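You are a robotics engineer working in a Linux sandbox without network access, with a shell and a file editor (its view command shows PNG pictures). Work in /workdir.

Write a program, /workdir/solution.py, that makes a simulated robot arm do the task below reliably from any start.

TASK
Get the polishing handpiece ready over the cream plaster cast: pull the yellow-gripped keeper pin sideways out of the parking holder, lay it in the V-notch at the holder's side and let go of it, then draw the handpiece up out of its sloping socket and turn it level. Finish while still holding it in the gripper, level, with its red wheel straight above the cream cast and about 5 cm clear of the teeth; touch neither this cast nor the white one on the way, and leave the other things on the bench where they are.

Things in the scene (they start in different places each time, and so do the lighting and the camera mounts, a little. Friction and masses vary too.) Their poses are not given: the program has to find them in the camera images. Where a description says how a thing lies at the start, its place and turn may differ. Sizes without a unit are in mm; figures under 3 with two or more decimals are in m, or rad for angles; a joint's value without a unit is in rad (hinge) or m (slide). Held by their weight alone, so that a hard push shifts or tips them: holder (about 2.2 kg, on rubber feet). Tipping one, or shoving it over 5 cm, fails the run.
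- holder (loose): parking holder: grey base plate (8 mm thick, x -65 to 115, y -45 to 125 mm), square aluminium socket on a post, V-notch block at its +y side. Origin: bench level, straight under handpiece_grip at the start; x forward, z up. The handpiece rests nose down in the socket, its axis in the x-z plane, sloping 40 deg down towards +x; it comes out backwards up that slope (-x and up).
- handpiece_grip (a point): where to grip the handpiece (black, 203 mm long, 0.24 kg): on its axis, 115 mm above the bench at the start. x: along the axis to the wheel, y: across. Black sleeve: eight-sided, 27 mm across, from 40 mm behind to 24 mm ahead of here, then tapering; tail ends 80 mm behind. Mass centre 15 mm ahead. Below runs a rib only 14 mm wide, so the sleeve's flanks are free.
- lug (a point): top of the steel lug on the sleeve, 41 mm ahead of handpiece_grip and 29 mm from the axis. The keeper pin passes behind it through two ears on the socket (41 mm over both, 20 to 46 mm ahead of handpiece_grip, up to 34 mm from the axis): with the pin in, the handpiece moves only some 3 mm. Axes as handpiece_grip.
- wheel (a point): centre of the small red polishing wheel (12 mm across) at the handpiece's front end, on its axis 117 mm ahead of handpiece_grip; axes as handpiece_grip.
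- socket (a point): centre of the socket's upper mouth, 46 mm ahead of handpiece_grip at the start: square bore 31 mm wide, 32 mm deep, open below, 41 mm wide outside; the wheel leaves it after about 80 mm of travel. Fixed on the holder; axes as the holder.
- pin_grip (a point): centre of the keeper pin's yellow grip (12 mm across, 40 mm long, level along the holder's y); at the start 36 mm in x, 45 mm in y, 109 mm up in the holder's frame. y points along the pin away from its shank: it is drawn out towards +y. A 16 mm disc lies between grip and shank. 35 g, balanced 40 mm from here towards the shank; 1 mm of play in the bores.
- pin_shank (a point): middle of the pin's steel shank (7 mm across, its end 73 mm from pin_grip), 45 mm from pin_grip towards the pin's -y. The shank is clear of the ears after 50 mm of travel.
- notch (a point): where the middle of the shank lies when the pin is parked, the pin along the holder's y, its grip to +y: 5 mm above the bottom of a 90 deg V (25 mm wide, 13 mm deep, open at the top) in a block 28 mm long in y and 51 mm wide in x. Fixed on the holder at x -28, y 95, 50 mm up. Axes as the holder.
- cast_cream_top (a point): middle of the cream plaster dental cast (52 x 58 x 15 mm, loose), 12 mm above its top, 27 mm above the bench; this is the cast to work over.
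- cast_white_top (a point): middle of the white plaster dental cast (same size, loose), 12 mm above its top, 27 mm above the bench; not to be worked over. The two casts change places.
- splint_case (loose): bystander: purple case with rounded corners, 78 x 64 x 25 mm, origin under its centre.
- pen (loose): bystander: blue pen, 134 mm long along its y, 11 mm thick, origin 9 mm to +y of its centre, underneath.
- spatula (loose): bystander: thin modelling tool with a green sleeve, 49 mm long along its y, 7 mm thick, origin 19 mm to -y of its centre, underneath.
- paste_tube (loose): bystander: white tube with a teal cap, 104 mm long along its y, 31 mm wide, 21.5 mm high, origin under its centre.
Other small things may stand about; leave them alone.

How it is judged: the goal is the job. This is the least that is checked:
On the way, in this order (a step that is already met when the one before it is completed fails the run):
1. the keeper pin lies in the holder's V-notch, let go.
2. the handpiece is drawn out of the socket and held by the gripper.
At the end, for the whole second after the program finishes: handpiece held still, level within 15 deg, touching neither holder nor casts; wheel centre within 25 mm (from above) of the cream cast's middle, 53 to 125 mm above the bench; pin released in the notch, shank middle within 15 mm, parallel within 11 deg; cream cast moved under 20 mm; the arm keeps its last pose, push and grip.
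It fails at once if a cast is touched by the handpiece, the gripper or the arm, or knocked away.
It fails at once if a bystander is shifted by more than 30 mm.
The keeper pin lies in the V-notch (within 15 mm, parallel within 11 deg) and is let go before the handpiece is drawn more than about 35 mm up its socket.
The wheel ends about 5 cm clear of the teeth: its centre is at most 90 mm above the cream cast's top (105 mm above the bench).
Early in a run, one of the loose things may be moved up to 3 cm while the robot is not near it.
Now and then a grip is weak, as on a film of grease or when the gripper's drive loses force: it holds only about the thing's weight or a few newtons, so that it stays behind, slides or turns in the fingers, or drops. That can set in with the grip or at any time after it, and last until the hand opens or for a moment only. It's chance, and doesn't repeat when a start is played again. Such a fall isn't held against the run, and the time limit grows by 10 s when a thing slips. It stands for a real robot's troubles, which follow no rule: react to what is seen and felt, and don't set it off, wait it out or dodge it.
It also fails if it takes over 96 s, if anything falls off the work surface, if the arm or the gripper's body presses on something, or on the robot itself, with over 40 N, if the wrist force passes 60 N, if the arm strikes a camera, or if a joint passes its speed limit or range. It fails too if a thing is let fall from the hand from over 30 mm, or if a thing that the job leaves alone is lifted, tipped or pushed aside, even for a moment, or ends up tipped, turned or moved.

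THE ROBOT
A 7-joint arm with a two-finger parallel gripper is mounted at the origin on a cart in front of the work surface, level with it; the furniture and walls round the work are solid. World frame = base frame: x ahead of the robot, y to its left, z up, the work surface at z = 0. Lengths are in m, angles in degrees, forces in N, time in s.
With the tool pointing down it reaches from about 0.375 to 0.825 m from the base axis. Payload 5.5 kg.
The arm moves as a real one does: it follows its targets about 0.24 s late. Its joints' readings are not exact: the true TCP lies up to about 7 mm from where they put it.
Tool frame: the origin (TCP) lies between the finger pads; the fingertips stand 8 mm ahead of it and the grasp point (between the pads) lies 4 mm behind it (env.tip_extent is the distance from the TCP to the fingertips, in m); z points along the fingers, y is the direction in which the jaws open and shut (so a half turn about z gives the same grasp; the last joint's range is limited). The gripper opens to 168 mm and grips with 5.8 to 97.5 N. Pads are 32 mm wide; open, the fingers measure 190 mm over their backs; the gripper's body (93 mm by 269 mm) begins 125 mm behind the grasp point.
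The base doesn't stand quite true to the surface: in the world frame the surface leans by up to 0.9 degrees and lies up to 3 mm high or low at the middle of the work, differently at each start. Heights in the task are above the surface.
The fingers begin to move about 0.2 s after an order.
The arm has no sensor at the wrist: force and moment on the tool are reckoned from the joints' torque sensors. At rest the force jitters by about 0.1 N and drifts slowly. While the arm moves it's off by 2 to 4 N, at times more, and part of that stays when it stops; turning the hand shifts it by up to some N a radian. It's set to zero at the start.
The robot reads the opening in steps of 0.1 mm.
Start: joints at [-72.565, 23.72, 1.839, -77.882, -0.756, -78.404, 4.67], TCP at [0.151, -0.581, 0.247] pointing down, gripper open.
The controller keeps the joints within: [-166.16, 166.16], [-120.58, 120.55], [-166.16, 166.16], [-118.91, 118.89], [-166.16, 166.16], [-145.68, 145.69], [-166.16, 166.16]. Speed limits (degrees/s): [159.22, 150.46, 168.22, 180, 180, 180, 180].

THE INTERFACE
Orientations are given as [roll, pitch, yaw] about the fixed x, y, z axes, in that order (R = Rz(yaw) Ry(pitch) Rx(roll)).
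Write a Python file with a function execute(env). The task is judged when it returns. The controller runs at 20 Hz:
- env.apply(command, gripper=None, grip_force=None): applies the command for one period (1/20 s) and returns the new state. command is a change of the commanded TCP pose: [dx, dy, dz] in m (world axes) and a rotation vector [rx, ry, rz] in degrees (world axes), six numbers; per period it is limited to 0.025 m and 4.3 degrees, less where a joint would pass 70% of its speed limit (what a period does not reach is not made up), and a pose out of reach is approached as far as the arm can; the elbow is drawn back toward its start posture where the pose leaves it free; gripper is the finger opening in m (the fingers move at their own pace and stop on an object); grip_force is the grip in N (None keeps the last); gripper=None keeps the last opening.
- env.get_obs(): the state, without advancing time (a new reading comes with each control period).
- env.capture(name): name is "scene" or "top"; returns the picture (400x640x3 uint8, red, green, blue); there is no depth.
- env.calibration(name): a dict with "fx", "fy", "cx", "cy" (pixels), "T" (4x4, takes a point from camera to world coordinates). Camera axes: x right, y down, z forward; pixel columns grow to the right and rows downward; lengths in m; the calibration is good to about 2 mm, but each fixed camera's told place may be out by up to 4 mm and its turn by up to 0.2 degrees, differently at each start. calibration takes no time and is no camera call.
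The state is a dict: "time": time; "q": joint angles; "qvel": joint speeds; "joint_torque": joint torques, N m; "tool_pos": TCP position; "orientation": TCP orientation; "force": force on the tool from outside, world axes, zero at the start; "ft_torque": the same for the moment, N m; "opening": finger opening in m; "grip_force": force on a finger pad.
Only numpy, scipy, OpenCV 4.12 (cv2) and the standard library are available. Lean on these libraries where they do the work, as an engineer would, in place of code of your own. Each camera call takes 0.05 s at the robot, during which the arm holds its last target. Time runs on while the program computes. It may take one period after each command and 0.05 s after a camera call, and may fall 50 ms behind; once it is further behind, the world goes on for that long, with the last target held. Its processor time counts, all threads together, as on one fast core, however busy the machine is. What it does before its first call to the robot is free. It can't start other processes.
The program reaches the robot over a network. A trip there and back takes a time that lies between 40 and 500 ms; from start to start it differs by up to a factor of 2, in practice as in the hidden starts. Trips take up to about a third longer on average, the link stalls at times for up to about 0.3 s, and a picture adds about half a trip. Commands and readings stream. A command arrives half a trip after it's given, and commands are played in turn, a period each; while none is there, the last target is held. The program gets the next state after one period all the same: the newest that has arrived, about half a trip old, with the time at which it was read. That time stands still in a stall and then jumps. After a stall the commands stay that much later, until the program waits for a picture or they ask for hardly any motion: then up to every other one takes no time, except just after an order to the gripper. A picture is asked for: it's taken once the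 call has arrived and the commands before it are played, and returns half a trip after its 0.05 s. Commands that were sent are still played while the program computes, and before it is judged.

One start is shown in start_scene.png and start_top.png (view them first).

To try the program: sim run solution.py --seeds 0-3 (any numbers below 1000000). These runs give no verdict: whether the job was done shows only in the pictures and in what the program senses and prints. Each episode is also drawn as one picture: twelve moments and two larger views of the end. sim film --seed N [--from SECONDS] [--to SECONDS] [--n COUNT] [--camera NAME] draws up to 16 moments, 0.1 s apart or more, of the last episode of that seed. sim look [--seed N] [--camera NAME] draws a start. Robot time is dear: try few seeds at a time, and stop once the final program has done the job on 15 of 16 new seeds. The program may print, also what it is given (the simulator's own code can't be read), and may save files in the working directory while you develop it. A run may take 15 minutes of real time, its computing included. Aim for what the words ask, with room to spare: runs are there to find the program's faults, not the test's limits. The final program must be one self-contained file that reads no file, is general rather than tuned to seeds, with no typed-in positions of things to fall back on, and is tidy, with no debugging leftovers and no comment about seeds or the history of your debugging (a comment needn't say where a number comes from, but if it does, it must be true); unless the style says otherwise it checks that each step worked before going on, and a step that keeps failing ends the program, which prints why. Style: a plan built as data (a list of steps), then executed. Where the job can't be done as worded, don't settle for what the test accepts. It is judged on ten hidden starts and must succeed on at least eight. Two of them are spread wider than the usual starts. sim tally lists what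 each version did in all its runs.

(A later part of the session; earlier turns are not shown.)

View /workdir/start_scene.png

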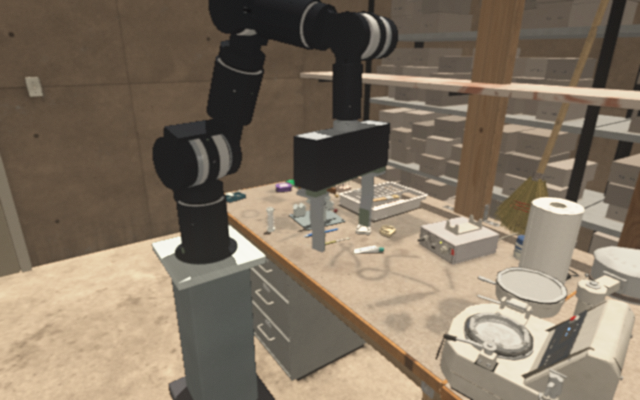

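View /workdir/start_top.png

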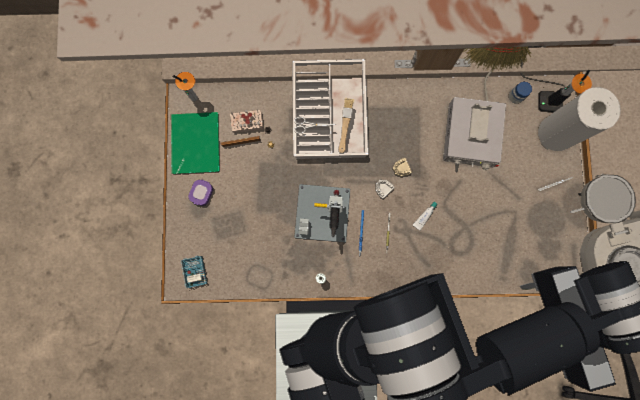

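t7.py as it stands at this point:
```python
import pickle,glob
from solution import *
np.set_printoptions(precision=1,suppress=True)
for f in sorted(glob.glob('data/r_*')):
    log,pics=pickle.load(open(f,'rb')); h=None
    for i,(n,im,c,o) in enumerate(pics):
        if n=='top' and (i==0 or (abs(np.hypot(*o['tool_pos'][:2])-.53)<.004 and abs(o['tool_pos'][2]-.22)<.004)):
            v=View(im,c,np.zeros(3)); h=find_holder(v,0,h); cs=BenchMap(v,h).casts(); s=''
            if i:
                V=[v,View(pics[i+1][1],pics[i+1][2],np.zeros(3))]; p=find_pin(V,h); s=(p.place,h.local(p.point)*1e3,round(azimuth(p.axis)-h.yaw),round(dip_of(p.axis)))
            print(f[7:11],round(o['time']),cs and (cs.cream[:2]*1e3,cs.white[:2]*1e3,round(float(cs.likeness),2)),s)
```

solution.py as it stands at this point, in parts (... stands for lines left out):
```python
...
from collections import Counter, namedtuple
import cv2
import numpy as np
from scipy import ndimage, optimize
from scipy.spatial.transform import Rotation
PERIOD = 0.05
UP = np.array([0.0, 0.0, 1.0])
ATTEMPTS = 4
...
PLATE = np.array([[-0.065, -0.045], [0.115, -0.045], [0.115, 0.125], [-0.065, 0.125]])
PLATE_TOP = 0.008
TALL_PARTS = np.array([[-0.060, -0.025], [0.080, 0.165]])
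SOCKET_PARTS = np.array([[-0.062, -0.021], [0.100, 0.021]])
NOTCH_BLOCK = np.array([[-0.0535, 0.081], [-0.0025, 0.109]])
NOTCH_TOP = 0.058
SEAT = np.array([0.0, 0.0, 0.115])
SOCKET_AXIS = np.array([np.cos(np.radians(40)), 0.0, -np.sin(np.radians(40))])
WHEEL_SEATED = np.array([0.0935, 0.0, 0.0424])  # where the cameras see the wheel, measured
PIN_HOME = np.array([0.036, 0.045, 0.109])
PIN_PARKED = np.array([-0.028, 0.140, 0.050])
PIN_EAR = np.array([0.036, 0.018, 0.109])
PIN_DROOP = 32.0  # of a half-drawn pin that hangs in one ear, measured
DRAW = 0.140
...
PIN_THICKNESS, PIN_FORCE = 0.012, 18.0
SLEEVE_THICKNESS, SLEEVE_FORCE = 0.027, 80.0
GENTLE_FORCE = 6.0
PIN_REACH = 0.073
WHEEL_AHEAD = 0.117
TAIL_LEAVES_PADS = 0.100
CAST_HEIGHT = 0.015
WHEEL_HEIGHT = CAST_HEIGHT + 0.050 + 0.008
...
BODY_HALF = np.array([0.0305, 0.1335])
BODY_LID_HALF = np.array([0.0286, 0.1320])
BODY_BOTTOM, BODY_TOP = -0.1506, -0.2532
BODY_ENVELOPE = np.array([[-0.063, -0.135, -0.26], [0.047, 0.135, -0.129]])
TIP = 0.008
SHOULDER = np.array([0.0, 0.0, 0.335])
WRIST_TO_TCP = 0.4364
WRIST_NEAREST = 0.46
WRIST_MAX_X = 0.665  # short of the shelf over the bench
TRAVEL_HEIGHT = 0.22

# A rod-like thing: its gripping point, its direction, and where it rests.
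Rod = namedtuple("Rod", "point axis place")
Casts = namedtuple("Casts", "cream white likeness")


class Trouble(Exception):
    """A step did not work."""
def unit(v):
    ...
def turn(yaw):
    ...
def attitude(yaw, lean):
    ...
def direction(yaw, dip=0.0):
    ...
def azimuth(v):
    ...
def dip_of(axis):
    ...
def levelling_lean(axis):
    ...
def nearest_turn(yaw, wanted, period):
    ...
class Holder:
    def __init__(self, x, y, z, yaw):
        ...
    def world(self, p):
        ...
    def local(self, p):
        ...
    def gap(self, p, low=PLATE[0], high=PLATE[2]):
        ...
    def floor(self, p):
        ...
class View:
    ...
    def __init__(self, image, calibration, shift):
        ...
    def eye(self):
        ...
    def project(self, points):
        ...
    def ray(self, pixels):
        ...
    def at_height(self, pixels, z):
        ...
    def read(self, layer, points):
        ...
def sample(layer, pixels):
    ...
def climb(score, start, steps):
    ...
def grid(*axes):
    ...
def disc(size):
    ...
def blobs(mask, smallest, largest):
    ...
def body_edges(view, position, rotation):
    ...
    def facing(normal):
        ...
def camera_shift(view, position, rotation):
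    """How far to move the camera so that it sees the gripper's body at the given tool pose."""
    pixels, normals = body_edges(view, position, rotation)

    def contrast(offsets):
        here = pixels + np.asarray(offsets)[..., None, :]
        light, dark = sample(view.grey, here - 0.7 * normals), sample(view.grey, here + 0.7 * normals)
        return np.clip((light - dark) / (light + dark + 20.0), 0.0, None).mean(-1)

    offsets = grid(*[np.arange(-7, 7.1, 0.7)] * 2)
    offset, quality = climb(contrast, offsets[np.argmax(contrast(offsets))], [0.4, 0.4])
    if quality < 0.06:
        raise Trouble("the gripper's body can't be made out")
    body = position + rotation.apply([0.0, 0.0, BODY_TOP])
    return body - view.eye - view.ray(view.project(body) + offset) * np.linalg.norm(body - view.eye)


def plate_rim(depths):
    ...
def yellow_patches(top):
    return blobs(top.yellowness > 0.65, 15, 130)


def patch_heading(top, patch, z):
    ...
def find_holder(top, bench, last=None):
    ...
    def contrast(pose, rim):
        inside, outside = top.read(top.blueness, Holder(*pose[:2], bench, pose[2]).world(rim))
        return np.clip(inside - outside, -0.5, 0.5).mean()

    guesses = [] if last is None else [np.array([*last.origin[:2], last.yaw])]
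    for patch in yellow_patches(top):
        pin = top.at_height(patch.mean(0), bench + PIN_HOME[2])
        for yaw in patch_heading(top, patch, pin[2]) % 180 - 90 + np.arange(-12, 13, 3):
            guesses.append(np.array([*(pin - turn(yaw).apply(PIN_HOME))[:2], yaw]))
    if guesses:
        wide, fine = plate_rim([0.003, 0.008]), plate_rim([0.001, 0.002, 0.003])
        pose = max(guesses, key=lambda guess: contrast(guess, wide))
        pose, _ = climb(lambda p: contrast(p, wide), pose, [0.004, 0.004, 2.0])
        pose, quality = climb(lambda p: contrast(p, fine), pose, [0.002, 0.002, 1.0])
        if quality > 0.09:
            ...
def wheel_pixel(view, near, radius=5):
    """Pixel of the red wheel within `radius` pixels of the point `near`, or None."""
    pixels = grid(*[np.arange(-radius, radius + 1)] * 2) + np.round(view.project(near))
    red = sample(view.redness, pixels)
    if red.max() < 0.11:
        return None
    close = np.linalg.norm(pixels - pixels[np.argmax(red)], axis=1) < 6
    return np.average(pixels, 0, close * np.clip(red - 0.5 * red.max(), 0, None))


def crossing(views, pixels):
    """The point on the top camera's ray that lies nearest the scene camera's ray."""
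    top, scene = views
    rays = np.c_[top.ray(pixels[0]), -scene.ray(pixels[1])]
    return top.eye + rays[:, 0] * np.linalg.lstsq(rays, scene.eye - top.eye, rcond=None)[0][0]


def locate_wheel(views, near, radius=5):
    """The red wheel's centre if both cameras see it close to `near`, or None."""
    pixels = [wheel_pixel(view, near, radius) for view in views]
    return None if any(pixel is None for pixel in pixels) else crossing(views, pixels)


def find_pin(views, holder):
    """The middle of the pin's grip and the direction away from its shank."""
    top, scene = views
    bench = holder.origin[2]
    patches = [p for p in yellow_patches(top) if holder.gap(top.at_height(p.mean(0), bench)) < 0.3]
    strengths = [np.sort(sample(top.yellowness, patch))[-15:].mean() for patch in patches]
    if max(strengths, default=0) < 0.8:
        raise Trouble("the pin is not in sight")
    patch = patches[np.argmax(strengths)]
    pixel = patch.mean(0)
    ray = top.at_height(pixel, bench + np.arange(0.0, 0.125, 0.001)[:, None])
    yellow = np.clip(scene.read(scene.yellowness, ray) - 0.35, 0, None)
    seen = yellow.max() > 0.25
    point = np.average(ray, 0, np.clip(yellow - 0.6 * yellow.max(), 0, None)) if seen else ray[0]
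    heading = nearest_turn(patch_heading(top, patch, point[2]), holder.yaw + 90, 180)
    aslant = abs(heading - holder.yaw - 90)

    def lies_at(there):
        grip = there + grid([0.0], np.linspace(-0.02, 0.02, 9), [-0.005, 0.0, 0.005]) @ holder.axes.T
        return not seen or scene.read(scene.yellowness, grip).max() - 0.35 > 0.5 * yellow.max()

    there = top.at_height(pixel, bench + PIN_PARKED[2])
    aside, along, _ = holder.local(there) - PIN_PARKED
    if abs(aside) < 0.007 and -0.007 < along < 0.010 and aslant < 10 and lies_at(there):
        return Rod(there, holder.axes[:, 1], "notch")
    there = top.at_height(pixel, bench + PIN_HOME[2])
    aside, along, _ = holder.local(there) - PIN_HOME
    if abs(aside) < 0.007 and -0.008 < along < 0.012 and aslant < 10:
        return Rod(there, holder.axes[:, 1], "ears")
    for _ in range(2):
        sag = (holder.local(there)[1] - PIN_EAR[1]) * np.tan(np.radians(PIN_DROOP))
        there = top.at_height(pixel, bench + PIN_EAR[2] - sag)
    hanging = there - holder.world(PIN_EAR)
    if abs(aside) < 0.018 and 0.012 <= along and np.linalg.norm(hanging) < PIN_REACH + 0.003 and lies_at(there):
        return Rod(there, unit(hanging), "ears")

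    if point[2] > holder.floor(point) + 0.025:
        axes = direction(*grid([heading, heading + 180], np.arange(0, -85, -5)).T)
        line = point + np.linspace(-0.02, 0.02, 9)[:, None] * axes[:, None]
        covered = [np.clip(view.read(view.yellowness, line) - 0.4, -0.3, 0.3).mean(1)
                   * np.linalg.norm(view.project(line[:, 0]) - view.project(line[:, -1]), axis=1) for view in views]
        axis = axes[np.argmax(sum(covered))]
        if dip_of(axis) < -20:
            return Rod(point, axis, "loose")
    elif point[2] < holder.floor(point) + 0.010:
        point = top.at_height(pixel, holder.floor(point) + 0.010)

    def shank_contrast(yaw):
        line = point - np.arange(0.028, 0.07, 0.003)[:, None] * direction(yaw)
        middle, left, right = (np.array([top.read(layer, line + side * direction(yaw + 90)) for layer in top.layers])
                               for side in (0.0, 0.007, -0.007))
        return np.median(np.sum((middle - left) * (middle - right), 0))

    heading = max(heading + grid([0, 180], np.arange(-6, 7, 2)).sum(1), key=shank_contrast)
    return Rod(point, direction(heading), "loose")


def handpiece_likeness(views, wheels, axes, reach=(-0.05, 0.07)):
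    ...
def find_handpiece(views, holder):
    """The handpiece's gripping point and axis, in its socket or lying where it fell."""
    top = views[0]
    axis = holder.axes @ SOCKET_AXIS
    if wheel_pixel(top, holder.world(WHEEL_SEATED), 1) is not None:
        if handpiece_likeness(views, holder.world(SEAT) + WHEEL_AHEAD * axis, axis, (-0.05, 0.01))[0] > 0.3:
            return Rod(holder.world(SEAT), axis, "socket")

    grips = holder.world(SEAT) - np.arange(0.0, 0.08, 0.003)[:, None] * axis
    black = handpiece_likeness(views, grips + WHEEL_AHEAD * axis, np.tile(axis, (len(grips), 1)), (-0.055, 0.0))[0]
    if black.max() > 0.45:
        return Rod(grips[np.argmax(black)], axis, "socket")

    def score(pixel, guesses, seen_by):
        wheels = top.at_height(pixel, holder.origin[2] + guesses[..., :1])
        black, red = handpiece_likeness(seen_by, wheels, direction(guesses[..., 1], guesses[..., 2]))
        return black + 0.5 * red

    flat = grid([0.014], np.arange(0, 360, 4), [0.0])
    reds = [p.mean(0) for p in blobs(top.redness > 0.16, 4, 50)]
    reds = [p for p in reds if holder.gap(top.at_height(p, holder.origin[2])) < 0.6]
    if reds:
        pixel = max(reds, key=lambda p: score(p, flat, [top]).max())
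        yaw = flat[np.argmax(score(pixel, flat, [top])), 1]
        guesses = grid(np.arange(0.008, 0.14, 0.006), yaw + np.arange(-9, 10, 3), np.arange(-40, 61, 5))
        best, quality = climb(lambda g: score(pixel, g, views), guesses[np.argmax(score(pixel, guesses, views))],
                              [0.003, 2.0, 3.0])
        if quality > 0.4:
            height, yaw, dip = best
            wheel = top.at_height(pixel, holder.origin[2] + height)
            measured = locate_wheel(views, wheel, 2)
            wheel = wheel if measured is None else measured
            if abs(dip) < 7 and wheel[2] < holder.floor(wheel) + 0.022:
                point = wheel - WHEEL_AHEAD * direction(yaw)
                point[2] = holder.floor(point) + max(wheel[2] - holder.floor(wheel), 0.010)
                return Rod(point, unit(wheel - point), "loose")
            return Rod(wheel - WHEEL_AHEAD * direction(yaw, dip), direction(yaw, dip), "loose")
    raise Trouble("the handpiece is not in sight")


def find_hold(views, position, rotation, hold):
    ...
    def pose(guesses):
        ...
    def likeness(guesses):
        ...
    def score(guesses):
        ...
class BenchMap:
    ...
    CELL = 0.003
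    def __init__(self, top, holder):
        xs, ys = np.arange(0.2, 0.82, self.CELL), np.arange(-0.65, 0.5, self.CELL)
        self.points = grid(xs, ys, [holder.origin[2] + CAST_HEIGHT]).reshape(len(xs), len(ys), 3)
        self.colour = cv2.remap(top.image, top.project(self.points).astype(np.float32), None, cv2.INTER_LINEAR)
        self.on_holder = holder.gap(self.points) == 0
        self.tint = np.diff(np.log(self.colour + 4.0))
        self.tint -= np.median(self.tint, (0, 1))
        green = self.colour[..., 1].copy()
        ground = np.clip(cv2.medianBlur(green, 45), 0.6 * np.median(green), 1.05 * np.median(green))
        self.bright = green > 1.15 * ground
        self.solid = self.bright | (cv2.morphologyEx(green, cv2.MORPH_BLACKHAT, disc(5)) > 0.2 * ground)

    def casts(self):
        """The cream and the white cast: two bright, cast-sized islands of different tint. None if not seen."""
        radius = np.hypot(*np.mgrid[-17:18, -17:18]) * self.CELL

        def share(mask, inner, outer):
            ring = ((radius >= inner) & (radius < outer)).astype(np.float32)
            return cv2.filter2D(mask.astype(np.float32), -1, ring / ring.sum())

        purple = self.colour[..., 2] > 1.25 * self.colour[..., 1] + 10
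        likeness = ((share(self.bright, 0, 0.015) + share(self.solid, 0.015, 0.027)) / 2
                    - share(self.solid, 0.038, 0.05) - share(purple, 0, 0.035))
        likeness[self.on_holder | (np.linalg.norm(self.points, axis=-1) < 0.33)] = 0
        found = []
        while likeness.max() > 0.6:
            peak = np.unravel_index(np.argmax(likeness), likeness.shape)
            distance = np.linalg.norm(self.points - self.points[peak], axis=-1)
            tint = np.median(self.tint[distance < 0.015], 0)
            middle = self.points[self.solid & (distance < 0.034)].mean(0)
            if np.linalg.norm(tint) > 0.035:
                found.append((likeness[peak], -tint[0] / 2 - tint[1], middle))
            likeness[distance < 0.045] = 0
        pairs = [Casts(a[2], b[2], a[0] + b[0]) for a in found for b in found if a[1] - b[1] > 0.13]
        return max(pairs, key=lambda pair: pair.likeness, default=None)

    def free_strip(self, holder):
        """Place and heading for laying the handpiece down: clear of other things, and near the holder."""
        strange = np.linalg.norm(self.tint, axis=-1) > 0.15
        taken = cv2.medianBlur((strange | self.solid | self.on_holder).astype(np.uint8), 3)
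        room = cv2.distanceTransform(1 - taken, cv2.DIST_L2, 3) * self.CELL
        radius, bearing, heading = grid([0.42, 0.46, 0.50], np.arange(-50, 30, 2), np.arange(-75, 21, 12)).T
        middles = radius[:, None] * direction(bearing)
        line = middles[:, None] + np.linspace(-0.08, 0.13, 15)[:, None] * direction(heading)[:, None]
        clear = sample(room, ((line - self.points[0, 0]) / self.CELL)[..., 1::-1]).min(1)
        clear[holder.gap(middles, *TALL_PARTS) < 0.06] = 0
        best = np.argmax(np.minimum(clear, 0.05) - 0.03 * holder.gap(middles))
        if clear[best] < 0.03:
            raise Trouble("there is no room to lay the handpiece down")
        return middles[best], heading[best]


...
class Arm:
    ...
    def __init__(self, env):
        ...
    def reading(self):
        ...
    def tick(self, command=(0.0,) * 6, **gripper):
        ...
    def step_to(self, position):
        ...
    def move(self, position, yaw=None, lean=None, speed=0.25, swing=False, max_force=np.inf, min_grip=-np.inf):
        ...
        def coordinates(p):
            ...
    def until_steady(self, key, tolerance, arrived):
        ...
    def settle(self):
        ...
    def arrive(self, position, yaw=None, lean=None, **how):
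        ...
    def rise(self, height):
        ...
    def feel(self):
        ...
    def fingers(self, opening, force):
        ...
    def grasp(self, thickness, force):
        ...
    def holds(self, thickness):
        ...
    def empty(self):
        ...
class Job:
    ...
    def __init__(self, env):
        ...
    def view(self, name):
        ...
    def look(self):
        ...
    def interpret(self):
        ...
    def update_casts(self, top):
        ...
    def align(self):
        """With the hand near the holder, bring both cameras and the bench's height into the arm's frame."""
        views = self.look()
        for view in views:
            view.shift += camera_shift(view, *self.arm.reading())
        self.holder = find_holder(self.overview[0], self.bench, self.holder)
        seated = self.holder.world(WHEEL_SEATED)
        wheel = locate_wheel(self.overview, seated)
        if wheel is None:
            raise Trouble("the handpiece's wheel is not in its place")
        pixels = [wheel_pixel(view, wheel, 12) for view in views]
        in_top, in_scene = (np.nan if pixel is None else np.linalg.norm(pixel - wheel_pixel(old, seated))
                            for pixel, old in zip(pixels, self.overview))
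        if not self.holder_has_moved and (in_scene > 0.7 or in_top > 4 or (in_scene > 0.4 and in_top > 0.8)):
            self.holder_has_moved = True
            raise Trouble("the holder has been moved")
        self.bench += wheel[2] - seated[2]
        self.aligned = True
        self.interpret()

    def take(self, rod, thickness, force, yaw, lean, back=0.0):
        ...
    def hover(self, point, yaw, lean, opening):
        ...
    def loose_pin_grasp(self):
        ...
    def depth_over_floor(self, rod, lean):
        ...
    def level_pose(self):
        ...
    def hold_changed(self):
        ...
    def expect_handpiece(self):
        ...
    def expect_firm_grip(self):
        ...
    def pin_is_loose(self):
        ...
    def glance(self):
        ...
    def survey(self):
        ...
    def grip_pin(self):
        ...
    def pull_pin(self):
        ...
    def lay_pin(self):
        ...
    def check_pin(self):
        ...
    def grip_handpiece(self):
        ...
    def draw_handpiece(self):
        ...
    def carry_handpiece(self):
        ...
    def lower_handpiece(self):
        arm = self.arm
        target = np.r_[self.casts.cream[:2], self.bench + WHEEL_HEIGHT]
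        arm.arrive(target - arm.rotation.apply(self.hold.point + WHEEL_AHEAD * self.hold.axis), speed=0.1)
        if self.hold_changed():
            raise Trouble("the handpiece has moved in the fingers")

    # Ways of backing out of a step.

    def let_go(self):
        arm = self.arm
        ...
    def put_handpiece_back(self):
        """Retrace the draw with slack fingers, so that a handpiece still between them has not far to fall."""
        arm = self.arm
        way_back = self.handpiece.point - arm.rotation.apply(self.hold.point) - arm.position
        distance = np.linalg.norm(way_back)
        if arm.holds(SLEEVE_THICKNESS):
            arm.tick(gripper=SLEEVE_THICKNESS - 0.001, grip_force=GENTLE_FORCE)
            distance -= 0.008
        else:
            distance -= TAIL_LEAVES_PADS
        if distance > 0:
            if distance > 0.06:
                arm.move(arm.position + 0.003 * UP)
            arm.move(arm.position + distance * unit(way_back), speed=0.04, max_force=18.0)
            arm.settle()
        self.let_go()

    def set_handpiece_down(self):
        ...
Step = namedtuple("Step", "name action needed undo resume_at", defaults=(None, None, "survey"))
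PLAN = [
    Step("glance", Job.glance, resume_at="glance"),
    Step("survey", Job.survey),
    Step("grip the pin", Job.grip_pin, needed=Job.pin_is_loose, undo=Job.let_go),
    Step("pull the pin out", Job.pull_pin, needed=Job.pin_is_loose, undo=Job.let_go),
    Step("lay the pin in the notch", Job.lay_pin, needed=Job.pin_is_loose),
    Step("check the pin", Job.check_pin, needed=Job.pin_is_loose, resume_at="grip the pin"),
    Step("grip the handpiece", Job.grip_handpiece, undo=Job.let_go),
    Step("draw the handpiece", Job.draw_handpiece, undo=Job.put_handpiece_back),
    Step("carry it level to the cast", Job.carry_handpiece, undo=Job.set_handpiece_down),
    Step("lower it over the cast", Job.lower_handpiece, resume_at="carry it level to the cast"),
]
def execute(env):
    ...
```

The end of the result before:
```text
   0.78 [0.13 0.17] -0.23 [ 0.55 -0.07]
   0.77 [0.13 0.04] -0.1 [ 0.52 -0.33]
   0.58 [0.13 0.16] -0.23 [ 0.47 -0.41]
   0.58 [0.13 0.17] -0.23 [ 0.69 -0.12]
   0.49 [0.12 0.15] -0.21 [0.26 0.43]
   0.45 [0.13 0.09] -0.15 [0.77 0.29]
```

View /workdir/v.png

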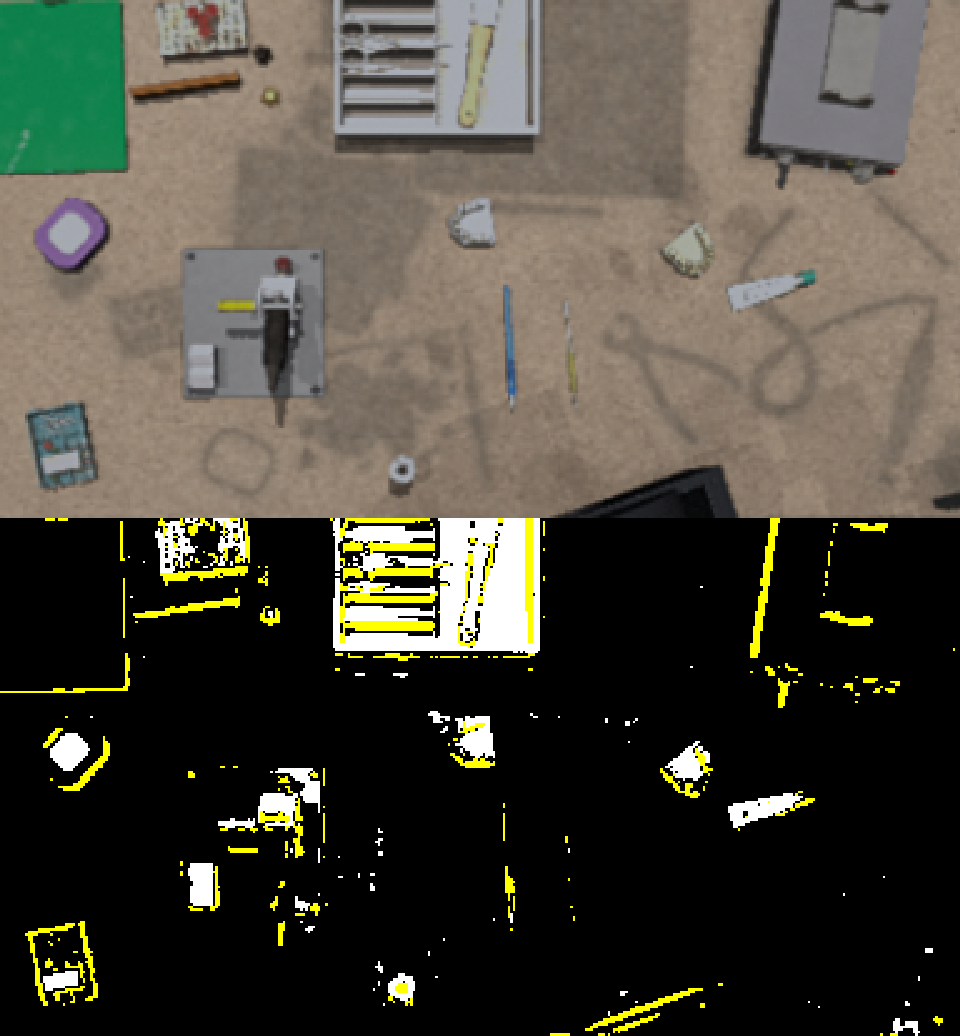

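```bash
cd /workdir; python3 - <<'E'
s=open('solution.py').read()
def rep(a,b):
    global s
    assert s.count(a)==1,(s.count(a),a); s=s.replace(a,b)
rep("a[1] - b[1] > 0.13","a[1] - b[1] > 0.06")
rep('''        self.bright = green > 1.15 * ground
        self.solid = self.bright | (cv2.morphologyEx(green, cv2.MORPH_BLACKHAT, disc(5)) > 0.2 * ground)
''','''        self.tinted = np.linalg.norm(self.tint, axis=-1)
        self.bright = (green > np.where(self.tinted > 0.08, 1.07, 1.15) * ground) & ~self.on_holder
        grooved = cv2.morphologyEx(green, cv2.MORPH_BLACKHAT, disc(5)) > 0.17 * ground
        self.solid = self.bright | (grooved & ~self.on_holder)
''')
rep('''        strange = np.linalg.norm(self.tint, axis=-1) > 0.15
        taken = cv2.medianBlur((strange | self.solid''','''        taken = cv2.medianBlur(((self.tinted > 0.15) | self.solid''')
rep("np.linalg.norm(tint) > 0.035","np.linalg.norm(tint) > 0.03")
open('solution.py','w').write(s)
E
cat > t8.py <<'E'
import pickle,glob
src=open('solution.py').read()
src=src.replace("        pairs = [Casts","        D['c']=[round(float(f[0]),2) for f in found[:3]]; D['dt']=round(float(abs(found[0][1]-found[1][1])),2)\n        pairs = [Casts").replace("        if quality > 0.09","        D['plate']=round(float(quality),2)\n        if quality > 0.09").replace("    if max(strengths","    D['pin']=round(float(max(strengths,default=0)),2)\n    if max(strengths").replace("    if red.max() < 0.11","    D.setdefault('red',[]).append(round(float(red.max()),2))\n    if red.max() < 0.11").replace("    if quality < 0.06","    D.setdefault('box',[]).append(round(float(quality),2))\n    if quality < 0.06")
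exec(src)
def desat(im,k):
    g=im.astype(float).mean(2,keepdims=True); return np.clip(g+(im-g)*k,0,255).astype(np.uint8)
for f in sorted(glob.glob('data/r_*')):
  log,pics=pickle.load(open(f,'rb')); o_=1 if pics[1][0]=='top' else 2; ref=None
  for k in (1,.7):
    D={}
    try:
        V=[View(desat(p[1],k),p[2],np.zeros(3)) for p in pics[o_:o_+4]]; h=find_holder(V[0],0); c=BenchMap(V[0],h).casts(); ref=c if ref is None else ref
        D['ok']=c is not None and np.linalg.norm(c.cream-ref.cream)<.005; find_pin(V[:2],h); locate_wheel(V[:2],h.world(WHEEL_SEATED)); o=pics[o_+2][3]
        if k==1:
            for v in V[2:]: camera_shift(v,o['tool_pos'],Rotation.from_euler('xyz',o['orientation'],degrees=True))
            a=h.axes@SOCKET_AXIS; D['blk']=round(float(handpiece_likeness(V[:2],h.world(SEAT)+WHEEL_AHEAD*a,a,(-.05,.01))[0]),2)
            v0=View(pics[0][1],pics[0][2],0); D['moved']=round(1e3*float(np.linalg.norm(find_holder(v0,0).origin-h.origin))),round(1e3*float(np.linalg.norm(dict(D) and BenchMap(v0,h).casts().cream-c.cream)))
    except Exception as e: D['err']=str(e)
    print(f[7:11],k,D)
E
python3 t8.py
```

```text
0161 1 {'plate': 0.19, 'c': [0.88, 0.85, 0.68], 'dt': 0.23, 'ok': np.True_, 'pin': 2.07, 'red': [0.51, 0.32], 'box': [0.25, 0.22], 'blk': 0.73, 'moved': (0, 0)}
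0161 0.7 {'plate': 0.13, 'c': [0.86, 0.81, 0.75], 'dt': 0.16, 'ok': np.True_, 'pin': 1.07, 'red': [0.4, 0.24]}
0180 1 {'plate': 0.19, 'c': [0.95, 0.9, 0.7], 'dt': 0.24, 'ok': np.True_, 'pin': 1.83, 'red': [0.53, 0.4], 'box': [0.27, 0.26], 'blk': 0.7, 'moved': (0, 0)}
0180 0.7 {'plate': 0.13, 'c': [0.93, 0.89, 0.75], 'dt': 0.17, 'ok': np.True_, 'pin': 0.98, 'red': [0.42, 0.31]}
2322 1 {'plate': 0.18, 'c': [0.94, 0.93, 0.67], 'dt': 0.19, 'ok': np.True_, 'pin': 1.93, 'red': [0.48, 0.26], 'box': [0.21, 0.2], 'blk': 0.7, 'moved': (0, 0)}
2322 0.7 {'plate': 0.13, 'c': [0.93, 0.9, 0.71], 'dt': 0.14, 'ok': np.True_, 'pin': 0.99, 'red': [0.38, 0.19]}
2326 1 {'plate': 0.21, 'c': [0.91, 0.8, 0.72], 'dt': 0.19, 'ok': np.True_, 'pin': 2.07, 'red': [0.49, 0.22], 'box': [0.23, 0.25], 'blk': 0.75, 'moved': (0, 0)}
2326 0.7 {'plate': 0.15, 'c': [0.89, 0.79, 0.72], 'dt': 0.13, 'ok': np.True_, 'pin': 1.05, 'red': [0.38, 0.17]}
4234 1 {'plate': 0.21, 'c': [0.97, 0.85, 0.67], 'dt': 0.19, 'ok': np.True_, 'pin': 2.11, 'red': [0.49, 0.36], 'box': [0.3, 0.25], 'blk': 0.5, 'moved': (0, 0)}
4234 0.7 {'plate': 0.15, 'c': [0.96, 0.83, 0.72], 'dt': 0.13, 'ok': np.True_, 'pin': 1.06, 'red': [0.39, 0.27]}
4333 1 {'plate': 0.19, 'c': [0.98, 0.91, 0.68], 'dt': 0.19, 'ok': np.True_, 'pin': 2.06, 'red': [0.51, 0.28], 'box': [0.22, 0.23], 'blk': 0.79, 'moved': (0, 0)}
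4333 0.7 {'plate': 0.13, 'c': [0.97, 0.88, 0.87], 'dt': 0.14, 'ok': np.True_, 'pin': 1.03, 'red': [0.4, 0.22]}
4402 1 {'plate': 0.17, 'c': [0.96, 0.89, 0.68], 'dt': 0.2, 'ok': np.True_, 'pin': 1.25, 'red': [0.35, 0.25], 'box': [0.19, 0.27], 'blk': 0.54, 'moved': (0, 0)}
4402 0.7 {'plate': 0.12, 'c': [0.96, 0.84, 0.76], 'dt': 0.14, 'ok': np.True_, 'pin': 0.72, 'err': 'the pin is not in sight'}
4515 1 {'plate': 0.16, 'c': [0.86, 0.84, 0.74], 'dt': 0.18, 'ok': np.True_, 'pin': 1.27, 'red': [0.4, 0.33], 'box': [0.14, 0.25], 'blk': 0.59, 'moved': (0, 1)}
4515 0.7 {'plate': 0.11, 'c': [0.85, 0.77, 0.76], 'dt': 0.13, 'ok': np.True_, 'pin': 0.73, 'err': 'the pin is not in sight'}
4640 1 {'plate': 0.19, 'c': [0.94, 0.93, 0.72], 'dt': 0.23, 'ok': np.True_, 'pin': 1.83, 'red': [0.48, 0.3], 'box': [0.27, 0.18], 'blk': 0.76, 'moved': (0, 0)}
4640 0.7 {'plate': 0.13, 'c': [0.92, 0.91, 0.83], 'dt': 0.16, 'ok': np.True_, 'pin': 0.98, 'red': [0.38, 0.22]}
5070 1 {'plate': 0.17, 'c': [0.98, 0.89, 0.66], 'dt': 0.21, 'ok': np.True_, 'pin': 2.15, 'red': [0.51, 0.38], 'box': [0.25, 0.26], 'blk': 0.66, 'moved': (0, 0)}
5070 0.7 {'plate': 0.12, 'c': [0.97, 0.88, 0.84], 'dt': 0.14, 'ok': np.True_, 'pin': 1.08, 'red': [0.4, 0.29]}
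5100 1 {'plate': 0.19, 'c': [0.89, 0.82, 0.72], 'dt': 0.18, 'ok': np.True_, 'pin': 1.79, 'red': [0.48, 0.32], 'box': [0.21, 0.24], 'blk': 0.72, 'moved': (0, 89)}
5100 0.7 {'plate': 0.13, 'c': [0.88, 0.82, 0.8], 'dt': 0.09, 'ok': np.True_, 'pin': 0.94, 'red': [0.37, 0.26]}
5967 1 {'plate': 0.18, 'c': [0.98, 0.82, 0.67], 'dt': 0.18, 'ok': np.True_, 'pin': 1.24, 'red': [0.39, 0.34], 'box': [0.16, 0.23], 'blk': 0.65, 'moved': (0, 707)}
5967 0.7 {'plate': 0.12, 'c': [0.95, 0.94, 0.77], 'dt': 0.05, 'ok': np.False_, 'pin': 0.74, 'err': 'the pin is not in sight'}
7065 1 {'plate': 0.21, 'c': [0.93, 0.92, 0.67], 'dt': 0.24, 'ok': np.True_, 'pin': 1.9, 'red': [0.51, 0.32], 'box': [0.24, 0.21], 'blk': 0.61, 'moved': (0, 0)}
7065 0.7 {'plate': 0.15, 'c': [0.92, 0.89, 0.74], 'dt': 0.17, 'ok': np.True_, 'pin': 1.01, 'red': [0.4, 0.24]}
7162 1 {'plate': 0.19, 'c': [0.92, 0.9, 0.66], 'dt': 0.24, 'ok': np.True_, 'pin': 1.79, 'red': [0.51, 0.33], 'box': [0.26, 0.21], 'blk': 0.65, 'moved': (0, 0)}
7162 0.7 {'plate': 0.13, 'c': [0.92, 0.9, 0.69], 'dt': 0.16, 'ok': np.True_, 'pin': 0.97, 'red': [0.4, 0.25]}
7576 1 {'plate': 0.18, 'c': [0.84, 0.84, 0.67], 'dt': 0.12, 'ok': np.True_, 'pin': 1.73, 'red': [0.41, 0.31], 'box': [0.26, 0.23], 'blk': 0.56, 'moved': (0, 0)}
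7576 0.7 {'plate': 0.13, 'c': [0.85, 0.82, 0.71], 'dt': 0.09, 'ok': np.True_, 'pin': 0.95, 'red': [0.31, 0.23]}
7640 1 {'plate': 0.18, 'c': [0.96, 0.93, 0.91], 'dt': 0.08, 'ok': np.True_, 'pin': 1.34, 'red': [0.38, 0.32], 'box': [0.2, 0.23], 'blk': 0.76, 'moved': (0, 0)}
7640 0.7 {'plate': 0.12, 'c': [0.93, 0.89, 0.88], 'dt': 0.06, 'ok': np.False_, 'pin': 0.76, 'err': 'the pin is not in sight'}
8097 1 {'plate': 0.18, 'c': [0.96, 0.85, 0.66], 'dt': 0.2, 'ok': np.True_, 'pin': 1.53, 'red': [0.44, 0.37], 'box': [0.21, 0.24], 'blk': 0.57, 'moved': (0, 96)}
8097 0.7 {'plate': 0.12, 'c': [0.91, 0.87, 0.84], 'dt': 0.06, 'ok': np.False_, 'pin': 0.87, 'red': [0.34, 0.28]}
8255 1 {'plate': 0.19, 'c': [0.98, 0.7, 0.69], 'dt': 0.19, 'ok': np.True_, 'pin': 1.89, 'red': [0.5, 0.27], 'box': [0.23, 0.23], 'blk': 0.73, 'moved': (0, 1)}
8255 0.7 {'plate': 0.13, 'c': [0.96, 0.81, 0.71], 'dt': 0.13, 'ok': np.True_, 'pin': 0.97, 'red': [0.39, 0.21]}
8981 1 {'plate': 0.17, 'c': [0.99, 0.95, 0.67], 'dt': 0.19, 'ok': np.True_, 'pin': 1.46, 'red': [0.43, 0.29], 'box': [0.19, 0.2], 'blk': 0.37, 'moved': (0, 0)}
8981 0.7 {'plate': 0.12, 'c': [0.98, 0.94, 0.78], 'dt': 0.13, 'ok': np.True_, 'pin': 0.83, 'red': [0.32, 0.22]}
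9154 1 {'plate': 0.18, 'c': [0.98, 0.93, 0.67], 'dt': 0.22, 'ok': np.True_, 'pin': 2.11, 'red': [0.48, 0.19], 'box': [0.25, 0.21], 'blk': 0.54, 'moved': (0, 0)}
9154 0.7 {'plate': 0.13, 'c': [0.95, 0.91, 0.79], 'dt': 0.15, 'ok': np.True_, 'pin': 1.08, 'red': [0.38, 0.14]}
9794 1 {'plate': 0.17, 'c': [0.98, 0.9, 0.68], 'dt': 0.19, 'ok': np.True_, 'pin': 1.71, 'red': [0.48, 0.36], 'box': [0.23, 0.22], 'blk': 0.43, 'moved': (0, 0)}
9794 0.7 {'plate': 0.12, 'c': [0.94, 0.81, 0.8], 'dt': 0.13, 'ok': np.True_, 'pin': 0.91, 'red': [0.37, 0.26]}
```

```bash
cd /workdir; cat > bench_casts.py <<'E'
import pickle,glob,sys
from solution import *
def desat(im,k):
    g=im.astype(float).mean(2,keepdims=True); return np.clip(g+(im-g)*k,0,255).astype(np.uint8)
def items():
    for f in sorted(glob.glob('data/r_*')):
        log,pics=pickle.load(open(f,'rb')); h=find_holder(View(pics[0][1],pics[0][2],0),0)
        tops=[p for p in pics[1:] if p[0]=='top' and abs(np.hypot(*p[3]['tool_pos'][:2])-.53)<.01 and abs(p[3]['tool_pos'][2]-.22)<.01]
        yield f[7:11],h,[pics[0]]+tops[:2]
    for f in sorted(glob.glob('data/g_*'))[9:10]:
        d,o=pickle.load(open(f,'rb')); yield 'g9',find_holder(View(*d['top'],0),0),[('top',)+d['top']]
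E
cat > t9.py <<'E'
from bench_casts import *
src=open('solution.py').read().replace("            if np.linalg.norm(tint) >","            L.append((likeness[peak],np.linalg.norm(tint),self.g[(distance<.03)].mean(),np.median(self.colour[distance<.015][:,1])/np.median(self.colour[...,1]),(self.tinted[(distance>.04)&(distance<.055)]>.1).mean(),-tint[0]/2-tint[1],middle))\n            if np.linalg.norm(tint) >").replace("        self.solid = self.bright |","        self.g=grooved\n        self.solid = self.bright |")
G={}; exec(src,G); T=[];F=[]
for k,h,ps in items():
    for j,p in enumerate(ps[:2]):
        G['L']=[]; G['BenchMap'](View(p[1],p[2],0),h).casts()
        for c in G['L']:
            if c[0]>.69: (T if c[1]>.07 and c[2]>.12 and c[3]>1.15 and c[4]<.3 else F).append((k,j,np.round(c[:6],2),c[6][:2].round(2)))
A=np.array([t[2] for t in T]); print(len(T),'like tint groove bright ringtint yellow\n',A.min(0),A.max(0))
from collections import Counter; print([ (k,v) for k,v in Counter((t[0],t[1]) for t in T).items() if v!=2])
for f in F: print(*f)
E
python3 t9.py
```

```text
76 like tint groove bright ringtint yellow
 [ 0.71  0.07  0.12  1.33  0.   -0.29] [0.99 0.27 0.36 1.79 0.07 0.11]
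[(('2322', 0), 1), (('2322', 1), 1), (('2326', 0), 1), (('4515', 1), 1), (('5100', 0), 3), (('8255', 0), 1), (('9794', 0), 1), (('9794', 1), 1)]
0161 0 [ 0.88  0.25  0.1   1.41  0.   -0.27] [ 0.56 -0.16]
0161 0 [ 0.85  0.15  0.11  1.41  0.   -0.04] [ 0.54 -0.06]
0161 1 [0.9  0.02 0.01 1.04 0.   0.02] [0.3  0.26]
0161 1 [ 0.88  0.24  0.1   1.43  0.   -0.27] [ 0.56 -0.16]
0161 1 [ 0.84  0.15  0.11  1.43  0.   -0.04] [ 0.54 -0.06]
0161 1 [0.77 0.01 0.   0.9  0.32 0.01] [0.48 0.34]
0161 1 [ 0.69  0.17  0.    0.72  1.   -0.18] [0.37 0.47]
0180 0 [ 0.7   0.24  0.08  1.39  0.05 -0.26] [ 0.49 -0.4 ]
0180 1 [ 0.77  0.17  0.01  1.3   1.   -0.18] [0.37 0.49]
0180 1 [ 0.73  0.16  0.18  1.23  0.5  -0.17] [0.41 0.41]
0180 1 [ 0.7   0.24  0.07  1.38  0.06 -0.26] [ 0.49 -0.4 ]
2322 0 [ 0.94  0.08  0.12  1.63  0.   -0.08] [ 0.57 -0.08]
2322 1 [ 0.94  0.08  0.11  1.63  0.   -0.08] [ 0.57 -0.08]
2322 1 [ 0.8   0.    0.02  1.01  0.   -0.  ] [0.29 0.23]
2322 1 [ 0.72  0.15  0.15  1.58  0.99 -0.16] [0.21 0.49]
2326 0 [ 0.91  0.08  0.11  1.61  0.   -0.08] [ 0.57 -0.4 ]
2326 0 [ 0.72  0.13  0.1   1.54  0.05 -0.14] [ 0.46 -0.39]
2326 1 [ 0.89  0.08  0.11  1.62  0.   -0.08] [ 0.57 -0.4 ]
4234 1 [ 0.73  0.16  0.08  1.3   0.26 -0.17] [0.38 0.47]
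4333 1 [ 0.78  0.17  0.01  1.71  0.73 -0.18] [0.54 0.49]
4333 1 [ 0.78  0.01  0.    0.99  0.03 -0.01] [0.4  0.07]
4515 0 [ 0.74  0.06  0.23  1.45  0.04 -0.07] [ 0.69 -0.13]
4515 0 [ 0.72  0.12  0.11  1.26  0.04 -0.13] [ 0.39 -0.36]
4515 1 [ 0.87  0.08  0.11  1.66  0.   -0.08] [ 0.52 -0.38]
4515 1 [ 0.75  0.06  0.11  1.3   0.05 -0.06] [ 0.69 -0.13]
4515 1 [0.73 0.01 0.01 1.12 1.   0.01] [0.21 0.49]
4515 1 [ 0.72  0.13  0.1   1.54  0.04 -0.14] [ 0.39 -0.36]
4640 0 [0.72 0.06 0.11 0.82 0.13 0.07] [ 0.21 -0.45]
4640 0 [0.7  0.02 0.02 1.02 0.21 0.02] [ 0.26 -0.41]
4640 1 [ 0.86  0.16  0.17  1.16  0.46 -0.17] [0.44 0.38]
4640 1 [ 0.74  0.16  0.06  1.09  1.   -0.18] [0.38 0.47]
5100 0 [0.79 0.02 0.   1.07 0.   0.02] [0.34 0.3 ]
5100 0 [0.76 0.02 0.   0.97 0.04 0.01] [ 0.25 -0.29]
5100 0 [0.74 0.01 0.01 1.04 0.   0.02] [ 0.44 -0.04]
5100 1 [ 0.79  0.15  0.06  1.57  0.52 -0.16] [0.38 0.43]
5100 1 [ 0.72  0.11  0.12  1.44  0.03 -0.12] [ 0.47 -0.36]
5967 1 [ 0.91  0.15  0.14  1.19  0.32 -0.16] [0.52 0.25]
7065 1 [0.89 0.02 0.   1.04 0.35 0.02] [0.37 0.34]
7065 1 [0.83 0.02 0.01 1.06 0.17 0.02] [0.42 0.19]
7065 1 [0.7  0.01 0.   1.05 0.19 0.01] [0.49 0.33]
7162 1 [0.86 0.01 0.02 1.06 0.   0.01] [0.28 0.31]
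7162 1 [0.73 0.01 0.16 0.88 0.21 0.01] [0.21 0.45]
7162 1 [0.72 0.01 0.07 1.07 0.32 0.01] [0.35 0.45]
7576 1 [0.7  0.01 0.   1.04 0.26 0.01] [0.21 0.4 ]
7576 1 [ 0.7   0.16  0.15  1.09  0.38 -0.17] [0.32 0.49]
7640 0 [0.96 0.03 0.17 0.95 0.06 0.03] [ 0.21 -0.45]
7640 0 [0.71 0.02 0.   1.   0.   0.02] [ 0.28 -0.41]
7640 1 [ 0.83  0.15  0.12  1.2   0.51 -0.17] [0.32 0.48]
8097 0 [0.79 0.01 0.   1.01 0.   0.01] [ 0.26 -0.54]
8097 0 [0.73 0.01 0.01 0.95 0.   0.01] [ 0.33 -0.33]
8097 1 [0.72 0.59 0.09 1.01 0.29 0.58] [0.45 0.28]
8097 1 [ 0.71  0.15  0.12  1.26  0.5  -0.17] [0.37 0.45]
8097 1 [0.7  0.01 0.   1.05 0.47 0.01] [0.45 0.45]
8255 0 [0.78 0.01 0.   1.08 0.   0.01] [ 0.55 -0.26]
8255 0 [0.7  0.11 0.11 1.55 0.   0.11] [ 0.58 -0.16]
8255 0 [ 0.69  0.12  0.12  1.67  0.06 -0.13] [ 0.54 -0.36]
8255 1 [0.91 0.11 0.12 1.61 0.   0.11] [ 0.58 -0.16]
8255 1 [0.83 0.02 0.09 1.1  0.5  0.02] [0.44 0.4 ]
8255 1 [0.77 0.02 0.03 1.02 0.01 0.02] [ 0.25 -0.3 ]
8255 1 [ 0.71  0.01  0.1   0.98  0.29 -0.01] [0.38 0.03]
8981 1 [ 0.83  0.15  0.07  1.33  0.41 -0.16] [0.49 0.28]
9794 0 [0.92 0.02 0.09 1.   0.04 0.02] [ 0.21 -0.52]
9794 0 [0.9  0.11 0.11 1.51 0.   0.11] [ 0.5 -0.1]
9794 0 [0.69 0.02 0.1  0.97 0.4  0.02] [ 0.26 -0.27]
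9794 1 [0.9  0.11 0.11 1.52 0.   0.1 ] [ 0.51 -0.1 ]
9794 1 [0.8  0.01 0.02 1.04 0.   0.01] [0.35 0.32]
```

```bash
cd /workdir; python3 - <<'E'
s=open('solution.py').read()
def rep(a,b):
    global s
    assert s.count(a)==1,(s.count(a),a); s=s.replace(a,b)
def between(a,b,new):
    global s
    s=s[:s.index(a)]+new+s[s.index(b):]
between("        self.tint = np.diff","    def free_strip",'''        self.tint = np.diff(np.log(self.colour + 4.0))
        self.tint -= np.median(self.tint, (0, 1))
        self.tinted = np.linalg.norm(self.tint, axis=-1)
        green = self.colour[..., 1].copy()
        ground = np.clip(cv2.medianBlur(green, 45), 0.9 * np.median(green), 1.05 * np.median(green))
        self.bright = (green > np.where(self.tinted > 0.08, 1.07, 1.15) * ground) & ~self.on_holder
        self.grooved = (cv2.morphologyEx(green, cv2.MORPH_BLACKHAT, disc(5)) > 0.17 * ground) & ~self.on_holder
        self.solid = self.bright | self.grooved

    def casts(self):
        """The cream and the white cast: bright, grooved islands of their size and of two tints. None if not seen."""
        radius = np.hypot(*np.mgrid[-18:19, -18:19]) * self.CELL

        def share(mask, inner, outer):
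            ring = ((radius >= inner) & (radius < outer)).astype(np.float32)
            return cv2.filter2D(mask.astype(np.float32), -1, ring / ring.sum())

        purple = self.colour[..., 2] > 1.25 * self.colour[..., 1] + 10
        foreign = (self.tinted > 0.1) & ~self.on_holder
        likeness = ((share(self.bright, 0, 0.015) + share(self.solid, 0.015, 0.027)) / 2
                    + 2 * np.minimum(share(self.grooved, 0, 0.03) - 0.1, 0.02) - share(purple, 0, 0.035)
                    - share(self.solid, 0.038, 0.05) - 0.5 * share(foreign, 0.04, 0.054))
        reach = np.linalg.norm(self.points, axis=-1)
        likeness[(reach < 0.33) | (reach > 0.83)] = 0
        found = []
        while likeness.max() > 0.55:
            peak = np.unravel_index(np.argmax(likeness), likeness.shape)
            distance = np.linalg.norm(self.points - self.points[peak], axis=-1)
            tint = np.median(self.tint[distance < 0.015], 0)
            middle = self.points[self.solid & (distance < 0.034)].mean(0)
            if np.linalg.norm(tint) > 0.035:
                found.append((likeness[peak], -tint[0] / 2 - tint[1], middle))
            likeness[distance < 0.045] = 0
        pairs = [Casts(a[2], b[2], a[0] + b[0]) for a in found for b in found if a[1] - b[1] > 0.08]
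        return max(pairs, key=lambda pair: pair.likeness, default=None)

''')
rep("top.yellowness > 0.65","top.yellowness > 0.58")
rep("max(strengths, default=0) < 0.8","max(strengths, default=0) < 0.68")
rep("quality > 0.09","quality > 0.08")
open('solution.py','w').write(s)
E
cat > t10.py <<'E'
from bench_casts import *
src=open('solution.py').read().replace("        pairs = [Casts","        L[:]=[round(float(f[0]),2) for f in found[:3]]\n        pairs = [Casts")
G={'L':[]}; exec(src,G); ims=[]
for k,h,ps in items():
    out=[]; ref=None
    for j,p in enumerate(ps[:3]):
      for d in (1,.7):
        v=View(desat(p[1],d),p[2],0); c=G['BenchMap'](v,h).casts(); ref=ref or c
        if j==0 and d==1: ims.append(cv2.resize(cv2.getRectSubPix(v.image,(31,31),tuple(v.project(c.cream)))[...,::-1],None,fx=5,fy=5))
        bad='' if c and np.linalg.norm(c.cream-ref.cream)<.006 else ' <<%s'%(c and (c.cream.round(2),c.likeness))
        if d==1 or bad: out.append(str(G['L'])+bad)
    print(k,*out)
while len(ims)%8: ims.append(ims[0]*0)
cv2.imwrite('v.png',cv2.vconcat([cv2.hconcat(ims[i:i+8]) for i in range(0,len(ims),8)]))
E
python3 t10.py; python3 t8.py | grep -c err;  python3 t7.py | cut -c1-8,62- | grep -v notch | grep array
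```

View /workdir/v.png

```text
0161 [0.91, 0.88] [0.91, 0.87]
0180 [0.99, 0.94, 0.64] [0.99, 0.93, 0.62]
2322 [0.99, 0.97, 0.55] [0.98, 0.97, 0.56] [0.98, 0.97, 0.55]
2326 [0.94, 0.83, 0.73] [0.93, 0.83, 0.73] [0.93, 0.83, 0.72]
4234 [1.0, 0.89, 0.62] [1.0, 0.88, 0.61] [1.0, 0.88, 0.62]
4333 [1.01, 0.95, 0.63] [1.02, 0.95, 0.63]
4402 [0.99, 0.93] [1.0, 0.94]
4515 [0.9, 0.88, 0.77] [0.9, 0.86, 0.78]
4640 [0.97, 0.97] [0.97, 0.97]
5070 [1.01, 0.92] [1.02, 0.92]
5100 [0.93, 0.86, 0.75] [0.95, 0.86, 0.74]
5967 [1.01, 0.85] [1.02, 0.85, 0.69]
7065 [0.97, 0.96] [0.97, 0.96]
7162 [0.96, 0.94] [0.96, 0.94] [0.96, 0.94]
7576 [0.89, 0.88] [0.89, 0.88] [0.89, 0.88, 0.56]
7640 [0.97, 0.95] [0.97, 0.96, 0.55] [0.97, 0.96]
8097 [1.0, 0.87, 0.55] [0.99, 0.86, 0.55]
8255 [1.02, 0.73, 0.7] [1.02, 0.94, 0.72]
8981 [1.02, 0.99] [1.03, 0.98, 0.57] [1.03, 0.98, 0.58]
9154 [0.99, 0.97] [0.99, 0.97]
9794 [1.01, 0.93, 0.57] [1.01, 0.93]
g9 [0.97, 0.96, 0.63]
0
2322 8 ( ('ears', array([ 37.2,  45.3, 109. ]), 90, 0)
4234 8 (8) ('ears', array([ 38.2,  45.4, 109. ]), 90, 0)
7640 24 93) ('loose', array([-27.3,  92.4,  72.1]), 88, -50)
8981 22 01) ('ears', array([38.3, 67.2, 78.3]), 87, 32)
```

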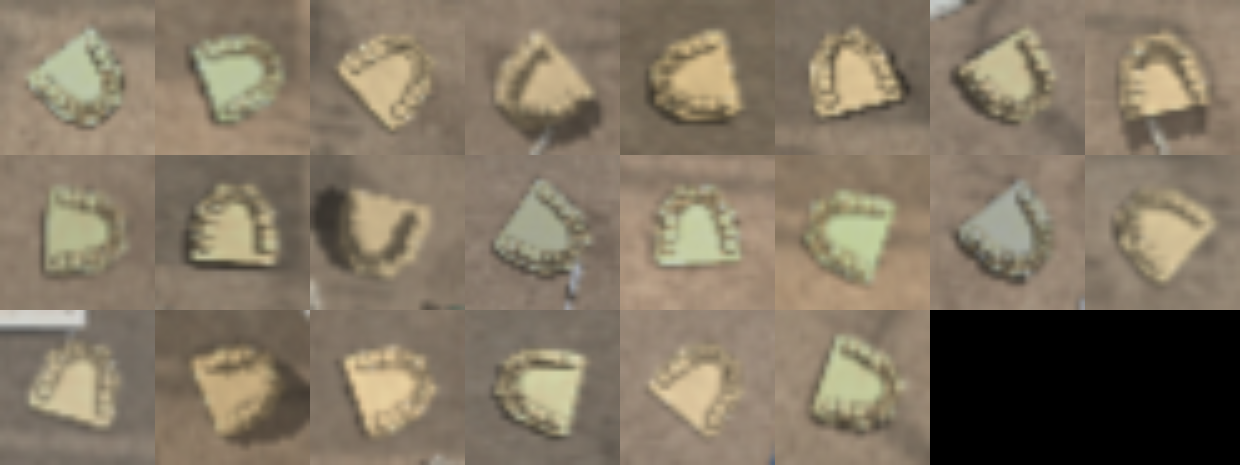

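```bash
cd /workdir; python3 - <<'E'
s=open('solution.py').read()
def rep(a,b):
    global s
    assert s.count(a)==1,(s.count(a),a); s=s.replace(a,b)
def between(a,b,new):
    global s
    s=s[:s.index(a)]+new+s[s.index(b):]
between("        wheel = locate_wheel(self.overview, seated)","        self.aligned = True",'''        before = [wheel_pixel(view, seated) for view in self.overview]
        if before[0] is None:
            raise Trouble("the handpiece's wheel is not in its place")
        now = [wheel_pixel(view, seated, 12) for view in views]
        in_top, in_scene = (np.nan if a is None or b is None else np.linalg.norm(a - b) for a, b in zip(before, now))
        if not self.holder_has_moved and (in_scene > 0.7 or in_top > 4 or (in_scene > 0.4 and in_top > 0.8)):
            self.holder_has_moved = True
            raise Trouble("the holder has been moved")
        if before[1] is not None:
            self.bench += crossing(self.overview, before)[2] - seated[2]
''')
rep("(-0.05, 0.01))[0] > 0.3","(-0.05, 0.01))[0] > 0.15")
rep('''            raise Trouble("the handpiece has moved in the fingers")
''','''            raise Trouble("the handpiece has moved in the fingers")
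        off = arm.position + arm.rotation.apply(self.hold.point + WHEEL_AHEAD * self.hold.axis) - target
        print(f"the wheel is seen {1000 * np.hypot(*off[:2]):.0f} mm off the cast's middle, "
              f"{1000 * (WHEEL_HEIGHT + off[2]):.0f} mm above the bench, "
              f"tilted {abs(dip_of(arm.rotation.apply(self.hold.axis))):.0f} deg")
''')
rep('''def locate_wheel(views, near, radius=5):''','''def locate_wheel(views, near, radius):''')
rep('''            if distance > 0.06:
                arm.move(arm.position + 0.003 * UP)
''','''            if distance > 0.06:
                arm.move(arm.position + 0.003 * UP)  # over the end of the rib
''')
rep("# A rod-like thing: its gripping point, its direction, and where it rests.","# A rod is the pin or the handpiece: its gripping point, its direction, and what it rests in.")
open('solution.py','w').write(s)
E
awk 'length>120{print FILENAME": "FNR}' solution.py; sim run solution.py --seeds 100-107 | grep -v 'done$'
```

```text
seed 100: stopped at 96.01 s: out of time (96.01 s, 0.06 s of it while the program computed)
  peaks (forces smoothed over 0.04 s; joint_speed as a share of its limit): {'wrist_N': 9.65, 'joint_speed': 0.37}
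  printed:
     38.5 s  grip the handpiece: the grip is weak
     53.3 s  grip the handpiece: the grip is weak
     77.8 s  carry it level to the cast: the handpiece keeps turning in the fingers
seed 101: ran (76.24 s)
  peaks (forces smoothed over 0.04 s; joint_speed as a share of its limit): {'wrist_N': 9.44, 'joint_speed': 0.69}
  printed:
     34.3 s  grip the handpiece: the grip is weak
     48.2 s  grip the handpiece: the grip is weak
    the wheel is seen 1 mm off the cast's middle, 73 mm above the bench, tilted 3 deg
seed 102: ran (44.86 s, 0.07 s of it while the program computed)
  peaks (forces smoothed over 0.04 s; joint_speed as a share of its limit): {'wrist_N': 7.73, 'joint_speed': 0.38}
  printed:
    the wheel is seen 2 mm off the cast's middle, 75 mm above the bench, tilted 2 deg
seed 103: ran (45.62 s)
  peaks (forces smoothed over 0.04 s; joint_speed as a share of its limit): {'wrist_N': 5.15, 'joint_speed': 0.47}
  printed:
    the wheel is seen 0 mm off the cast's middle, 73 mm above the bench, tilted 2 deg
seed 104: ran (49.24 s)
  peaks (forces smoothed over 0.04 s; joint_speed as a share of its limit): {'wrist_N': 8.85, 'joint_speed': 0.26}
  printed:
    the wheel is seen 0 mm off the cast's middle, 74 mm above the bench, tilted 1 deg
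seed 105: ran (45.21 s)
  peaks (forces smoothed over 0.04 s; joint_speed as a share of its limit): {'wrist_N': 4.46, 'joint_speed': 0.47}
  printed:
    the wheel is seen 3 mm off the cast's middle, 72 mm above the bench, tilted 1 deg
seed 106: ran (46.65 s)
  peaks (forces smoothed over 0.04 s; joint_speed as a share of its limit): {'wrist_N': 5.06, 'joint_speed': 0.44}
  printed:
    the wheel is seen 0 mm off the cast's middle, 72 mm above the bench, tilted 0 deg
seed 107: ran (46.05 s)
  peaks (forces smoothed over 0.04 s; joint_speed as a share of its limit): {'wrist_N': 5.5, 'joint_speed': 0.68}
  printed:
    the wheel is seen 1 mm off the cast's middle, 76 mm above the bench, tilted 2 deg
seed 100 drawn, picture: /workdir/pics/film_55_100.png
seed 101 drawn, picture: /workdir/pics/film_55_101.png
seed 102 drawn, picture: /workdir/pics/film_55_102.png
seed 103 drawn, picture: /workdir/pics/film_55_103.png
seed 104 drawn, picture: /workdir/pics/film_55_104.png
seed 105 drawn, picture: /workdir/pics/film_55_105.png
seed 106 drawn, picture: /workdir/pics/film_55_106.png
seed 107 drawn, picture: /workdir/pics/film_55_107.png
8 run
```

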